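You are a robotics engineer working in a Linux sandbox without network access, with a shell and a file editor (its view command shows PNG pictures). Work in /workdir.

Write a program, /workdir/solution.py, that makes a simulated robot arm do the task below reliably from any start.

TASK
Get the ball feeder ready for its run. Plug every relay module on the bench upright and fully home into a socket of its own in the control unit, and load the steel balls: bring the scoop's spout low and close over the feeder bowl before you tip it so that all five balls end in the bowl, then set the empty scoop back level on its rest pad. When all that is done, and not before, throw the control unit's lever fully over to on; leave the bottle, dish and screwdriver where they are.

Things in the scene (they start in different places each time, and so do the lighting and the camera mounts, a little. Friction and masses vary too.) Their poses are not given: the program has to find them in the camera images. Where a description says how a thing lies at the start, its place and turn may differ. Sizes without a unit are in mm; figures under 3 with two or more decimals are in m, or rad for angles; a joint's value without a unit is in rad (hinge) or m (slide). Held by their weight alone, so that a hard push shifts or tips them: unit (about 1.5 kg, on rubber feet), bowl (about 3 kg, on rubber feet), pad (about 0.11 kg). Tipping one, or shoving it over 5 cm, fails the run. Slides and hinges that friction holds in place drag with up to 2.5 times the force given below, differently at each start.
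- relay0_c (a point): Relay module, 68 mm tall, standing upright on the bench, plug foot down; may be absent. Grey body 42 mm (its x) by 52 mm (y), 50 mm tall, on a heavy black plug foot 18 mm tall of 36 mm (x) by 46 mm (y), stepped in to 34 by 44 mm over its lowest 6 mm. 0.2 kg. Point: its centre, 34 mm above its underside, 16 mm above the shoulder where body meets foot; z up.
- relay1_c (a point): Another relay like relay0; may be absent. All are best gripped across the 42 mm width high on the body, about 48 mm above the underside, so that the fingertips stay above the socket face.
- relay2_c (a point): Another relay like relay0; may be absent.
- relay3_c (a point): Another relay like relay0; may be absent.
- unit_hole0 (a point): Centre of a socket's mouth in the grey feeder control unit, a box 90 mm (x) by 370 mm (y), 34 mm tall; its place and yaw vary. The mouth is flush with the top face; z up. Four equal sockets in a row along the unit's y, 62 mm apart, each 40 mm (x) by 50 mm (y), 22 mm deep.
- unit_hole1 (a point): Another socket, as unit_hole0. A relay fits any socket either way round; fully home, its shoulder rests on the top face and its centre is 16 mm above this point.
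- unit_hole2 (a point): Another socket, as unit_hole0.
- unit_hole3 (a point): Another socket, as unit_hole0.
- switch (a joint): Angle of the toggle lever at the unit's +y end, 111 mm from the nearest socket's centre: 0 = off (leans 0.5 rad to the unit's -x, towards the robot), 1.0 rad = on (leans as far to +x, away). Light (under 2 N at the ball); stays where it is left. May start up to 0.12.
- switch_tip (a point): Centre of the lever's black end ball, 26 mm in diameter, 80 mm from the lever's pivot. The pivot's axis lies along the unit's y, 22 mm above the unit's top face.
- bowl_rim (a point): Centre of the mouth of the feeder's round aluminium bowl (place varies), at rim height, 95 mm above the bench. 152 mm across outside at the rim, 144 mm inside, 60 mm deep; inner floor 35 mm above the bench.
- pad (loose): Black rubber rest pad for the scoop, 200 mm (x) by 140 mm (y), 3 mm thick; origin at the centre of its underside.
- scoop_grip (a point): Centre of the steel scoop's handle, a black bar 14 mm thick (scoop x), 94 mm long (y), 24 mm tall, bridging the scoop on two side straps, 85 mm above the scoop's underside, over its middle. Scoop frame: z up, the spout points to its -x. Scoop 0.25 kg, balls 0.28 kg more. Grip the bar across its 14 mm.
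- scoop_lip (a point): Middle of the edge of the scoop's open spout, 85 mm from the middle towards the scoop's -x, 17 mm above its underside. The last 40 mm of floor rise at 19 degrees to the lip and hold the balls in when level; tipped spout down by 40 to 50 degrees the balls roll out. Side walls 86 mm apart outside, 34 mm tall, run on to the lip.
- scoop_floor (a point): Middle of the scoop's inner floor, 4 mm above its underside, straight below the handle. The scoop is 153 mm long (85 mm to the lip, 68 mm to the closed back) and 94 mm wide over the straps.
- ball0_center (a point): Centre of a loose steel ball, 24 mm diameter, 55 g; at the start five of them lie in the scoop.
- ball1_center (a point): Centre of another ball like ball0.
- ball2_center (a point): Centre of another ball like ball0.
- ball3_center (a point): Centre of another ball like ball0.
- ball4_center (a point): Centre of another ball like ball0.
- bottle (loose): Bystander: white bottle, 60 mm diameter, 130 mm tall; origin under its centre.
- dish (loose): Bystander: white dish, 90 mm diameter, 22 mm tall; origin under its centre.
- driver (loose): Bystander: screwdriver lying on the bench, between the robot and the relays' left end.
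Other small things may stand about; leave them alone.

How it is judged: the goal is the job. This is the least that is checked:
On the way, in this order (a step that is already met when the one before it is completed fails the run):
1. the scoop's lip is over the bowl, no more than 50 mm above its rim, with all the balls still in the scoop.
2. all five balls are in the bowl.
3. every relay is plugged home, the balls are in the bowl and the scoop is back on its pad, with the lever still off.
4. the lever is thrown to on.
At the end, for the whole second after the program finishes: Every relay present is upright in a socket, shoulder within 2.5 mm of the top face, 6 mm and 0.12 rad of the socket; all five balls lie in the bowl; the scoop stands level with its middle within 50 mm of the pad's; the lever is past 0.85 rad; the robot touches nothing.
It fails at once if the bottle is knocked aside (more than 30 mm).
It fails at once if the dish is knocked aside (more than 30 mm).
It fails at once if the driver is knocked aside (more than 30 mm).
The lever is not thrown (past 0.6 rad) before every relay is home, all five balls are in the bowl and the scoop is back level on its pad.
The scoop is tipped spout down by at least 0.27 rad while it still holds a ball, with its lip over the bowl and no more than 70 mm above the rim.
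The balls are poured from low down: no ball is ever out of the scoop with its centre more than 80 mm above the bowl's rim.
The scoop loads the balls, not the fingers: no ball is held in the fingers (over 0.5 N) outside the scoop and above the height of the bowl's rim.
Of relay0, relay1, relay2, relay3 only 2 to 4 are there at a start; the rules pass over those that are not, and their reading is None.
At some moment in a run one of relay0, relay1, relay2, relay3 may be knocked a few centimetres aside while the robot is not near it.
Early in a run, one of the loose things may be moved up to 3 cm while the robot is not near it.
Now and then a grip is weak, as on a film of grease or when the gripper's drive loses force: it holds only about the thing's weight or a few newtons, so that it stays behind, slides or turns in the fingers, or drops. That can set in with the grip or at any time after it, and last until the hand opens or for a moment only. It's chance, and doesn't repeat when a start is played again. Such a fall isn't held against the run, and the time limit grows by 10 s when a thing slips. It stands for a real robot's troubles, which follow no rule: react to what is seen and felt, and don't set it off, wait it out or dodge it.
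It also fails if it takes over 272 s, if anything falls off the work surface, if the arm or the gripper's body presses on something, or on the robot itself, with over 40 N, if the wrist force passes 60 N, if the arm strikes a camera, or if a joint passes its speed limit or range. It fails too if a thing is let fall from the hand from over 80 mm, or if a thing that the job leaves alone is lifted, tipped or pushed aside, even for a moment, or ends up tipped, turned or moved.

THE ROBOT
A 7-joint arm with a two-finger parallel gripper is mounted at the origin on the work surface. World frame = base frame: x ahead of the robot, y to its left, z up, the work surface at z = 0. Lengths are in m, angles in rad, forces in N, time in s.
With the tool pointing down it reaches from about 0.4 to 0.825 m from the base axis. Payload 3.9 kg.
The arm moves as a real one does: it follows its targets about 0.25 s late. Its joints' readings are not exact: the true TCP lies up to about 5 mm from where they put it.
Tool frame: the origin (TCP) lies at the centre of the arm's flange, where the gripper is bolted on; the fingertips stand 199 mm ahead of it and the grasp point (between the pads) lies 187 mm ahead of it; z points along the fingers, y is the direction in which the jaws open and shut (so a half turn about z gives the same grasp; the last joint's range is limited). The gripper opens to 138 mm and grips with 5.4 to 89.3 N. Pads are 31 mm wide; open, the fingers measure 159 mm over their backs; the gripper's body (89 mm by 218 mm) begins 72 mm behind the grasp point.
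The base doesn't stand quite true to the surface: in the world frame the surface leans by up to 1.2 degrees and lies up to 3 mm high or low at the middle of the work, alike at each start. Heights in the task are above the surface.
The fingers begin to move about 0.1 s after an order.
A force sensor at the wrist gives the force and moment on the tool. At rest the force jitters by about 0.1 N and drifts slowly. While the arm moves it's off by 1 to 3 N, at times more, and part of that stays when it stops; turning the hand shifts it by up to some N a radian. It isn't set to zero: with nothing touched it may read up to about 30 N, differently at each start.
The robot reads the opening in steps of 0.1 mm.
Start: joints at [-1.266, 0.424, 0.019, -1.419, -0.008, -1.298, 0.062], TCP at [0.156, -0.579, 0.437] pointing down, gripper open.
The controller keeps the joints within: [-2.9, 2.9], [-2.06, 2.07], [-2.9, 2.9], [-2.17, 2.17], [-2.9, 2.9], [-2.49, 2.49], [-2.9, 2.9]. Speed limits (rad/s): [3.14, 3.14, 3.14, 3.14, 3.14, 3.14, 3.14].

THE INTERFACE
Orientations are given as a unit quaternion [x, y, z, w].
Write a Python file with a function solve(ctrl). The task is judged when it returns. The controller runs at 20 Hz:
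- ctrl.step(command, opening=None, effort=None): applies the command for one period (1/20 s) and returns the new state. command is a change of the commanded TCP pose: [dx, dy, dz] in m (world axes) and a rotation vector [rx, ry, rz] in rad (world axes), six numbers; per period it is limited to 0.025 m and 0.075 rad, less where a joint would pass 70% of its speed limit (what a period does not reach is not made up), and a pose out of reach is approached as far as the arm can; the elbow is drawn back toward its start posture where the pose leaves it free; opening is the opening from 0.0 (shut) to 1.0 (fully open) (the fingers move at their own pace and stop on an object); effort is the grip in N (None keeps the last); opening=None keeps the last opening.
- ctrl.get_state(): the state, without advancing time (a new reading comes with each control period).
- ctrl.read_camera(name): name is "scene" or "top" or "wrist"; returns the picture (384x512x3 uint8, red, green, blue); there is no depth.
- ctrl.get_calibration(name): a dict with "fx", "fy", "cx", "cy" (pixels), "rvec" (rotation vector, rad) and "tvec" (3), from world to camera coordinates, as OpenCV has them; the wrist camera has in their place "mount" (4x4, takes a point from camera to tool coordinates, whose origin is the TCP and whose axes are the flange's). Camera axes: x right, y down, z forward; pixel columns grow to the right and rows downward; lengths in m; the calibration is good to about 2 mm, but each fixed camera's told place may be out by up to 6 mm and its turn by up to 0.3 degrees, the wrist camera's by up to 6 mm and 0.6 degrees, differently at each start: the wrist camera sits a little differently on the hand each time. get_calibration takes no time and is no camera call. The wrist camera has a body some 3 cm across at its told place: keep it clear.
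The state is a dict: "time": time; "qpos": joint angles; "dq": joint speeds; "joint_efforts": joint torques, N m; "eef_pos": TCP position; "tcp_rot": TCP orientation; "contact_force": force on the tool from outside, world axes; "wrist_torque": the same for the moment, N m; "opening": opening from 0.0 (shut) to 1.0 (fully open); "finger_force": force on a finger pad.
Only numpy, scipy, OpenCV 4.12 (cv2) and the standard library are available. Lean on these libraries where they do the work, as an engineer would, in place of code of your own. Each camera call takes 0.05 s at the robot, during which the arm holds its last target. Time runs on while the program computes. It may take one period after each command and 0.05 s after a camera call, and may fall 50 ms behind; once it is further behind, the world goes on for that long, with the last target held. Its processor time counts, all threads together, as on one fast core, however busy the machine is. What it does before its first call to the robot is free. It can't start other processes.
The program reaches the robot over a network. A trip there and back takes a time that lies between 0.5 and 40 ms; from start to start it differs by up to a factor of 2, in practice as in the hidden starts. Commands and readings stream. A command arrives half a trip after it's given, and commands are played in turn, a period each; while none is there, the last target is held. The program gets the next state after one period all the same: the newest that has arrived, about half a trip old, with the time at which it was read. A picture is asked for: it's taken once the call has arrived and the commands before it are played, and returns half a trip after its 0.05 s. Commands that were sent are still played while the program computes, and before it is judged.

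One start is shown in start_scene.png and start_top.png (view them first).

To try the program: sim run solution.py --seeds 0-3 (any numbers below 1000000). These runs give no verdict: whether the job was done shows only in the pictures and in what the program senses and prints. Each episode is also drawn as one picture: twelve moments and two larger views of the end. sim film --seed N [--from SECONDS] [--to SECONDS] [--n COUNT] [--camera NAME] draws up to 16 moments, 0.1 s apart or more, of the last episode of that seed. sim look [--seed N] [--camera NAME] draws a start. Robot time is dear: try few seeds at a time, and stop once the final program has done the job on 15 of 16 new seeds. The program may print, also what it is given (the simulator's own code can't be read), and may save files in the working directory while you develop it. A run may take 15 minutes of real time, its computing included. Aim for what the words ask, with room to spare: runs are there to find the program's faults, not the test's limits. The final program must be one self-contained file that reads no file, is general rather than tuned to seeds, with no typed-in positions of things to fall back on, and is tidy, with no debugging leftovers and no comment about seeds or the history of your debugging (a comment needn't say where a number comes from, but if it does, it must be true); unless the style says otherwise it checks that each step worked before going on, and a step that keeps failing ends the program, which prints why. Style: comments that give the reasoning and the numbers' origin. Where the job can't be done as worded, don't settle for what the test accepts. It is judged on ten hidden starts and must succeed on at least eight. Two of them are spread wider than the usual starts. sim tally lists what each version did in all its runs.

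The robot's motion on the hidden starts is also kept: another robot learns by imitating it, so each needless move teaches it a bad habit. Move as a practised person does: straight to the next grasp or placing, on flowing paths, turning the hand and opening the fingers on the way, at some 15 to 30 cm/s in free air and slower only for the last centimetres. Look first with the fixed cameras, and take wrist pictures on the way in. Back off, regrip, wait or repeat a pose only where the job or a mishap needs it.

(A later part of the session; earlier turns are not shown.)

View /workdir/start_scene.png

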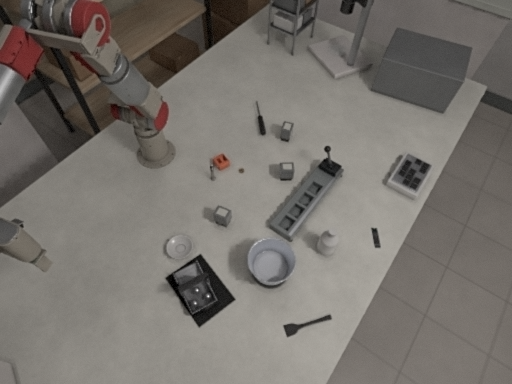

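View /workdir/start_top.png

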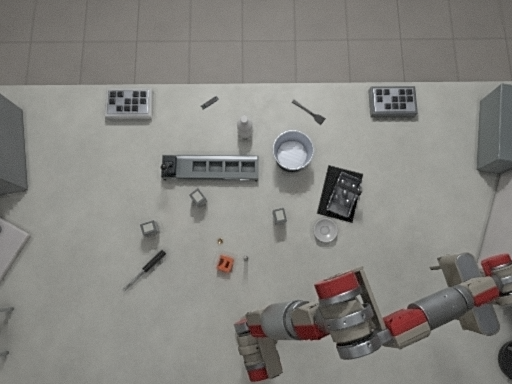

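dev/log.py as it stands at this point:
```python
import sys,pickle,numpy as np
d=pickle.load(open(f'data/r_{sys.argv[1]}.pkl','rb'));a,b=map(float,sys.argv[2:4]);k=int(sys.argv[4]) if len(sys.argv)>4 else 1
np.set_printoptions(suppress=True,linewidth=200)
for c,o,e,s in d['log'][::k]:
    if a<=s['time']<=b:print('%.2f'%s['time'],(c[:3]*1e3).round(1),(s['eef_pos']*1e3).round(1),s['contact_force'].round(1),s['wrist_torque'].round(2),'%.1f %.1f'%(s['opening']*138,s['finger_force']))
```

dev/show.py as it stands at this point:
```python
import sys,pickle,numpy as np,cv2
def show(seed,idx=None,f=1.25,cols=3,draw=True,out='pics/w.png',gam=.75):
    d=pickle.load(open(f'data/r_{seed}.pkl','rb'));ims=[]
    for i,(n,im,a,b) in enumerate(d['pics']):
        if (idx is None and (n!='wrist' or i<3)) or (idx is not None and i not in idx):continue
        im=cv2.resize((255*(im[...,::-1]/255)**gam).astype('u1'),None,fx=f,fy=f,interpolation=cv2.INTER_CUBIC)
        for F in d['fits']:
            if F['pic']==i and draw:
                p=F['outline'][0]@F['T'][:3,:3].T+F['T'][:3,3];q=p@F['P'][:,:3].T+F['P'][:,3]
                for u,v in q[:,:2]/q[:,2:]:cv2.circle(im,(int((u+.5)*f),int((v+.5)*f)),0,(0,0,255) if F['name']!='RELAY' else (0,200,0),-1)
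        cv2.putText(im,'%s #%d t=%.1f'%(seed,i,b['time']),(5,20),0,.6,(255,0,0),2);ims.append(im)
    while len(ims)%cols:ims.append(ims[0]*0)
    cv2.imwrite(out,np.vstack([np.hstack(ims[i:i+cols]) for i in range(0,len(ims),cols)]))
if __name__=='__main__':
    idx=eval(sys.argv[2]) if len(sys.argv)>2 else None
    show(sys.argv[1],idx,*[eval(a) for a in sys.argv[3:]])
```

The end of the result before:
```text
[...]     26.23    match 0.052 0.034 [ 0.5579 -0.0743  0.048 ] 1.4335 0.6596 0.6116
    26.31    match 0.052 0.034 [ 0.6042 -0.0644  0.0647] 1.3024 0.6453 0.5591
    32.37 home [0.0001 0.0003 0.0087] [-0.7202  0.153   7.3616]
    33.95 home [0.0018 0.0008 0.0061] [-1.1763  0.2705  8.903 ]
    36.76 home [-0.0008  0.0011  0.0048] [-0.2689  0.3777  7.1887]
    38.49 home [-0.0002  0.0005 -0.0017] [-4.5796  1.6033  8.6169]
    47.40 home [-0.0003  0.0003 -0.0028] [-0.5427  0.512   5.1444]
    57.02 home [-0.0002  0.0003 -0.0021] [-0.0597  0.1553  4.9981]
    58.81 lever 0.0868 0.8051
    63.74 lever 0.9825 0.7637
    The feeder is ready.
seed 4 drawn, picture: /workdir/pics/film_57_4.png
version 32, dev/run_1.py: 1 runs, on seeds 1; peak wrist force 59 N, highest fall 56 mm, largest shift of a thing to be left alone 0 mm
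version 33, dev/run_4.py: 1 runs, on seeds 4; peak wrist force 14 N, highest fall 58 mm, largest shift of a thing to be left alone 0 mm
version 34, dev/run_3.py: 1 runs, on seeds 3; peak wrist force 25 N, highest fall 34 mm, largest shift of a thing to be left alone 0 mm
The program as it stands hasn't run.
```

```bash
cd /workdir; python3 dev/log.py 1 22.4 23.6 1; sed -n 4,200p data/o_3.txt | grep -v match | cut -c1-330 | head -70;  python3 dev/log.py 3 20.3 24 2
```

```bash
cd /workdir; python3 -c "
import pickle
for s in(3,1):print([(i,round(p[3]['time'],1)) for i,p in enumerate(pickle.load(open(f'data/r_{s}.pkl','rb'))['pics'])])"; python3 dev/show.py 3 "[7,8,9,10,11,12,13,14,15]" 1.25 3
```

View /workdir/pics/w.png

```text
22.40 [0. 0. 1.] [417.4  94.5 243.6] [  2.4 -10.5  -1. ] [ 0.04  0.11 -0.19] 41.9 44.8
22.45 [0.  0.  2.5] [417.4  94.5 243.6] [  2.6 -10.6  -0.1] [ 0.07  0.1  -0.19] 41.9 44.8
22.50 [0.  0.  4.5] [417.4  94.5 243.6] [  2.9 -10.5  -0.7] [ 0.06  0.   -0.19] 41.9 44.8
22.55 [0.  0.  6.7] [417.3  94.5 243.6] [  3.3 -10.4  -1.8] [ 0.08 -0.08 -0.2 ] 41.9 44.8
22.60 [0.  0.  8.9] [417.1  94.4 243.6] [ 4.6 -9.8 -3.6] [ 0.04 -0.28 -0.2 ] 41.9 44.8
22.65 [ 0.   0.  10.6] [416.   94.1 243.7] [  4.1 -10.9  -7.4] [-0.01 -0.2  -0.2 ] 41.9 44.9
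22.70 [ 0.   0.  11.8] [413.5  93.4 245.3] [  1.6 -12.  -10.6] [-0.06  0.07 -0.19] 41.9 44.9
22.75 [ 0.  -0.  12.1] [412.4  92.9 250.2] [  1.  -11.6  -8.5] [-0.09  0.2  -0.19] 43.5 0.0
22.80 [ -0.   0. -20.] [413.6  93.1 257.5] [  1.4 -10.1  -6.3] [-0.05  0.06 -0.17] 45.1 0.0
22.85 [ -0.   0. -20.] [415.2  93.5 265.9] [ 4.5 -9.5 -6.8] [-0.   -0.11 -0.18] 45.8 0.1
22.90 [ -0.    0.  -18.2] [416.   94.1 273.2] [  3.8 -11.3  -2.1] [-0.11 -0.03 -0.19] 46.0 0.0
22.95 [0. 0. 0.] [416.3  94.7 274.8] [ 3.9 -9.5 -2.7] [-0.   -0.08 -0.17] 46.1 0.0
23.00 [0. 0. 0.] [416.5  94.4 272.6] [  2.  -10.8  -4.8] [-0.11  0.04 -0.19] 46.1 0.0
23.05 [0. 0. 0.] [418.4  94.7 267.9] [  7.6 -10.3  24.2] [ 1.29  1.09 -0.17] 46.1 21.5
23.10 [ 1.2  0.3 20. ] [419.6  95.9 267.1] [-7.2 -9.4 48. ] [ 1.12  3.23 -0.03] 48.2 26.6
23.15 [ 0.6  0.2 10.7] [419.8  96.3 266.6] [-10.8  -8.8  57. ] [1.73 4.29 0.05] 52.0 31.7
23.20 [0.  0.  2.6] [419.5  96.5 266.5] [-6.9 -7.7 47.4] [1.67 3.45 0.  ] 55.4 26.1
23.25 [0.  0.  4.6] [418.5  96.9 265.2] [-9.  -4.5 48. ] [ 2.89  3.6  -0.11] 62.2 27.7
23.30 [0.  0.  6.9] [418.2  98.6 264.4] [-4.3  0.1 26.6] [ 2.68  2.42 -0.15] 64.8 17.7
23.35 [0.  0.  8.9] [417.6  96.9 265.8] [ 0.8 -9.6 -0.9] [ 0.41  0.13 -0.23] 65.6 2.5
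23.40 [ 0.   0.  10.6] [417.9  94.5 268.2] [  2.7 -11.   -7.1] [-0.07 -0.02 -0.18] 65.9 0.0
23.45 [ 0.   0.  11.5] [417.8  92.2 272.8] [  1.4 -10.5  -6.4] [-0.09  0.08 -0.18] 65.9 0.0
23.50 [-0.1 -0.1 11.5] [418.1  90.3 279. ] [  3.  -13.9  -7.7] [-0.3  -0.   -0.17] 66.0 0.0
23.55 [-0.8 -0.9 10.8] [418.3  90.6 286.5] [  1.9 -10.9  -6.6] [-0.08  0.04 -0.17] 66.0 0.0
23.60 [-2.  -2.3  9.2] [418.5  91.4 295.2] [  2.3 -11.1  -5.8] [-0.05  0.03 -0.18] 66.0 0.0
    0.27 pad 0.968
    0.76 control unit 0.8527
    0.83 bowl 0.5249
    1.04 scoop 0.5581
    1.32 cand 0.8075 [0.454 0.345]
    1.32 cand 0.8014 [0.553 0.144]
    1.32 cand 0.7953 [0.436 0.105]
    1.32 cand 0.7687 [0.412 0.243]
    1.32 cand 0.5259 [ 0.274 -0.207]
    1.32 survey [ 0.4408 -0.2995 -0.2352] [ 0.438  -0.2956  0.0414] [ 0.4278 -0.1151 -0.0159] [0.6864 0.0347 0.0347] [0.4535 0.3447 0.4981] [0.5514 0.142  1.2257] [0.4365 0.1038 1.1799] [ 0.41    0.243  -0.4233]
    1.39 mount 1.0
    4.26 scoop [ 0.0019  0.0063 -0.0014] 0.788
    8.90 bowl [-0.0001  0.0048 -0.0009] 0.6769
    13.87 pad [0.0018 0.0066 0.    ] 1.0
    15.47 set [-0.0006  0.0002  0.0002] [-1.1135  0.5206  6.2001]
    17.19 balls 4.0
    18.86 balls 5.0
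    20.27   cand [0.1107 0.0394 0.0071] 0.9398 0.9643
    20.27   cand [-0.0026  0.0012  0.0049] 0.861 0.9286
    20.27 relay [-0.0026  0.0012  0.0049] slack 0.012 grip 0.054
    The grip went weak: gripping afresh.
    The grip went weak: gripping afresh.
    24.10 held [-0.0009 -0.0005  0.2418] 0.0147 0.6949
    25.77 unit [-0.0008  0.0017  0.0062] 0.0072 0.9583 z 0.0092
    26.73 unit [ 0.0002 -0.0004  0.0005] -0.0004 0.9024 z 0.0096
    27.75 home [0.0003 0.0003 0.0158] [-0.1433 -0.1181  5.6313]
    28.57 home [0.0003 0.0003 0.0159] [-2.5933 -0.1638 18.018 ]
    29.64 unit [-0.0001 -0.0008  0.0005] -0.0003 0.8769 z 0.0101
    30.66 home [0.0006 0.0005 0.0152] [-0.0403  0.4711  7.3871]
    31.48 home [0.0004 0.0006 0.0153] [-0.4875  0.4996 17.8026]
    32.45 unit [-0.0002  0.      0.0002] 0.0001 0.8763 z 0.0103
    Plugging a relay: the relay does not go into its socket.
    36.35 set [ 0.0002  0.0002 -0.0001] [ 1.1549 -0.0529  7.1725]
    42.23   cand [ 0.0005 -0.0005  0.    ] 0.9102 0.9286
    42.23   cand [0.1113 0.0339 0.0028] 0.5493 0.2381
    42.23 relay [ 0.0005 -0.0005  0.    ] slack 0.012 grip 0.054
    44.19 held [ 1.000e-04 -6.000e-04  2.427e-01] -0.002 1.0
    45.81 unit [ 0.0004  0.0014 -0.0009] 0.0003 0.9414 z 0.0094
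    46.83 unit [-0.0001 -0.0007  0.0004] 0.0005 0.8676 z 0.0098
    48.40 home [-0.0001  0.0002 -0.0023] [0.2039 0.2241 4.0773]
    50.37   cand [-0.0001  0.0014 -0.0001] 0.869 0.869
    50.37   cand [0.0998 0.037  0.0048] 0.4633 0.3095
    50.37 relay [-0.0001  0.0014 -0.0001] slack 0.012 grip 0.07
    52.14 held [ 0.0007 -0.0007  0.2569] -0.0007 1.0
    53.71 unit [ 0.0004  0.0002 -0.0007] -0.0002 0.9472 z 0.0091
    54.73 unit [-0.0002 -0.0003  0.0014] 0.0016 0.8685 z 0.0106
    56.25 home [-0.0001  0.0001 -0.0019] [-0.4069 -0.4354  4.4329]
    Plugging a relay: the relay is not where it was.
    63.35   cand [-0.0013 -0.0017 -0.0008] 0.8852 0.9524
    63.35   cand [-0.0683 -0.033  -0.0052] 0.5328 0.8103
    63.35 relay [-0.0013 -0.0017 -0.0008] slack 0.0043 grip 0.054
    65.42 held [ 0.     -0.0006  0.2426] 0.0051 0.8983
    67.63 unit [0.0004 0.0009 0.0005] 0.0008 0.9506 z 0.011
    68.80 unit [-0.0003 -0.0013 -0.0002] 0.0013 0.9062 z 0.0108
    70.38 home [-0.0001  0.0002 -0.0016] [ 0.3213 -0.4335  5.0949]
    73.59   cand [-0.0016 -0.0012 -0.0032] 0.9336 0.8929
    73.59 relay [-0.0016 -0.0012 -0.0032] slack 0.012 grip 0.054
    75.71 held [ 0.0014 -0.0005  0.2406] 0.0059 1.0
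    78.48 unit [ 0.0004  0.0011 -0.0001] 0.0007 0.9176 z 0.0107
    79.50 unit [ 0.0002 -0.0015  0.0008] -0.0056 0.8689 z 0.0116
    81.07 home [-0.0002  0.0002 -0.003 ] [-0.6811  0.8439  5.1077]
    83.26 final 0.0 [0.9008 0.9048]
    83.26 final 1.0 [0.9129 0.9131]
    83.26 final 2.0 [0.9073 0.9175]
    83.26 final 3.0 [0.9063 0.9212]
    83.33 sides [-0.0018 -0.      0.    ] 0.9756
    83.33 lever 0.065 0.9361
    87.55 sides [0.0002 0.     0.    ] 0.7195
    87.55 lever 0.9863 0.957
    The feeder is ready.
20.32 [-0.  -0.  -0.1] [436.  106.2 313.2] [ 6.2  0.8 -0.2] [ 0.05 -0.15  0.03] 66.0 0.0
20.43 [-0.2 -0.2 -1.8] [437.1 107.8 312.2] [ 6.1  0.1 -0.2] [ 0.04 -0.11  0.03] 66.0 0.0
20.52 [-0.5 -0.3 -4.2] [437.7 108.5 311.3] [6.3 0.  0.3] [ 0.   -0.1   0.02] 66.0 0.0
20.62 [-0.4 -0.2 -5.2] [439.  109.4 309.7] [ 6.3 -0.4  0.1] [-0.01 -0.11  0.03] 66.0 0.0
20.73 [-0.1 -0.  -4.9] [440.4 110.5 305.4] [6.2 0.8 1.4] [ 0.06 -0.22  0.02] 66.0 0.0
20.82 [-0.   0.  -4.5] [438.6 109.8 296.3] [ 5.9 -0.3  0. ] [ 0.01 -0.09  0.03] 66.0 0.0
20.93 [-0.   0.1 -4.7] [437.4 109.2 286.6] [ 7.7 -0.   0.9] [ 0.01 -0.12  0.02] 66.0 0.0
21.02 [-0.   0.1 -4.3] [436.8 108.8 277.1] [ 5.9  0.4 -0. ] [ 0.01 -0.12  0.04] 66.0 0.0
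21.12 [-0.   0.  -2.6] [436.4 108.6 267.7] [6.6 0.6 0.3] [ 0.   -0.12  0.02] 66.0 0.0
21.23 [-0.   0.  -0.7] [436.1 108.5 259.1] [6.4 0.4 0. ] [ 0.   -0.13  0.02] 66.0 0.0
21.32 [-0.  0. -0.] [435.9 108.4 252.5] [ 6.5  0.6 -0.7] [ 0.01 -0.13  0.03] 66.0 0.0
21.43 [0. 0. 0.] [435.8 108.4 248.7] [6.4 0.2 0. ] [ 0.01 -0.12  0.02] 66.0 0.0
21.52 [0. 0. 0.] [435.8 108.4 246.9] [ 6.6 -0.1  0.2] [ 0.01 -0.13  0.03] 66.0 0.0
21.62 [0. 0. 0.] [435.8 108.4 246. ] [ 6.4 -0.1  0.3] [ 0.01 -0.13  0.02] 53.0 0.0
21.73 [0.  0.  0.1] [435.8 108.4 245.8] [ 6.3 -0.2  2.3] [-0.01 -0.09  0.03] 41.9 45.0
21.82 [0.  0.  2.5] [435.8 108.4 245.8] [ 6.1 -0.1  3.4] [ 0.05 -0.06  0.01] 41.9 45.0
21.93 [ 0.  0. -8.] [435.8 108.4 245.7] [ 6.4 -0.1  0.8] [-0.02 -0.13  0.02] 42.1 5.5
22.02 [0. 0. 0.] [435.4 108.3 245.7] [ 6.4  0.1 -0. ] [-0.   -0.11  0.02] 45.3 0.0
22.12 [0. 0. 0.] [435.5 108.3 245.7] [ 7.  -0.2 -0. ] [ 0.01 -0.18  0.03] 52.9 0.0
22.23 [0. 0. 0.] [435.4 108.3 245.6] [ 6.1 -0.2  0.3] [-0.02 -0.1   0.02] 53.8 0.0
22.32 [0. 0. 0.] [435.6 108.4 245.6] [6.4 0.3 0.4] [-0.01 -0.11  0.03] 54.0 0.0
22.43 [0. 0. 0.] [435.7 108.4 245.7] [6.5 0.3 0.5] [ 0.02 -0.13  0.03] 54.0 0.0
22.52 [0. 0. 0.] [435.8 108.4 245.7] [6.7 0.  0.6] [ 0.01 -0.14  0.03] 50.9 0.0
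22.62 [0.  0.  0.1] [435.8 108.4 245.7] [ 6.3 -0.1  0.9] [-0.03 -0.11  0.02] 41.9 45.0
22.73 [0.  0.  2.5] [435.8 108.4 245.7] [ 6.5 -0.3  0.5] [-0.06 -0.13  0.05] 41.9 45.0
22.82 [0.  0.  6.7] [435.8 108.4 245.7] [ 6.3 -0.3  0.6] [-0.07 -0.12  0.03] 42.1 32.0
22.93 [  0.   0. -20.] [434.5 108.1 246.2] [ 7.5  0.5 -1.8] [ 0.05 -0.21  0.03] 42.1 31.4
23.02 [0. 0. 0.] [431.7 107.5 250.8] [ 3.6 -0.6  3.5] [-0.07  0.23  0.03] 45.1 0.0
23.12 [0. 0. 0.] [433.4 108.1 250.6] [ 6.3 -0.2  0.6] [-0.04 -0.06  0.02] 52.9 0.2
23.23 [0. 0. 0.] [434.9 108.  249.8] [7.  0.4 0.5] [-0.05 -0.07  0.04] 53.8 0.2
23.32 [0. 0. 0.] [435.2 108.1 248.4] [ 6.8 -0.4  0.4] [-0.05 -0.07  0.03] 54.0 0.1
23.43 [0. 0. 0.] [435.6 108.2 247.3] [ 6.7 -0.4  0.2] [-0.1  -0.07  0.04] 54.0 0.2
23.52 [0. 0. 0.] [435.7 108.2 246.5] [ 6.4 -0.1  0.4] [-0.08 -0.08  0.04] 54.0 0.2
23.62 [0. 0. 0.] [435.6 108.  246. ] [5.9 0.7 6.6] [0.22 0.04 0.02] 41.9 46.5
23.73 [0.  0.  0.9] [436.  108.2 246. ] [ 6.1 -0.3  3.8] [-0.1   0.08  0.04] 41.9 45.0
23.82 [0.  0.  4.5] [436.  108.2 246. ] [ 5.8 -0.3  4.9] [-0.09  0.16  0.05] 41.9 45.0
23.93 [0.  0.  8.9] [436.  108.2 246. ] [6.4 0.3 3.4] [-0.03 -0.1   0.04] 41.9 45.0
```

```text
[(0, 0.1), (1, 0.1), (2, 1.4), (3, 4.3), (4, 6.7), (5, 8.9), (6, 13.9), (7, 17.2), (8, 18.9), (9, 20.3), (10, 24.1), (11, 25.8), (12, 26.7), (13, 27.8), (14, 28.6), (15, 29.6), (16, 30.7), (17, 31.5), (18, 32.5), (19, 38.5), (20, 42.2), (21, 44.2), (22, 45.8), (23, 46.8), (24, 48.4), (25, 50.4), (26, 52.1), (27, 53.7), (28, 54.7), (29, 56.2), (30, 58.5), (31, 59.6), (32, 63.4), (33, 65.4), (34, 67.6), (35, 68.8), (36, 70.4), (37, 73.6), (38, 75.7), (39, 78.5), (40, 79.5), (41, 81.1), (42, 83.2), (43, 83.3), (44, 83.3), (45, 87.5)]
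[(0, 0.1), (1, 0.1), (2, 1.4), (3, 4.0), (4, 6.5), (5, 8.5), (6, 13.6), (7, 17.2), (8, 19.2), (9, 20.9), (10, 24.4), (11, 28.3), (12, 30.3), (13, 31.9), (14, 32.9), (15, 34.6), (16, 37.2), (17, 39.2), (18, 41.2), (19, 42.2), (20, 43.9), (21, 45.7), (22, 45.8), (23, 45.9), (24, 50.5)]
```

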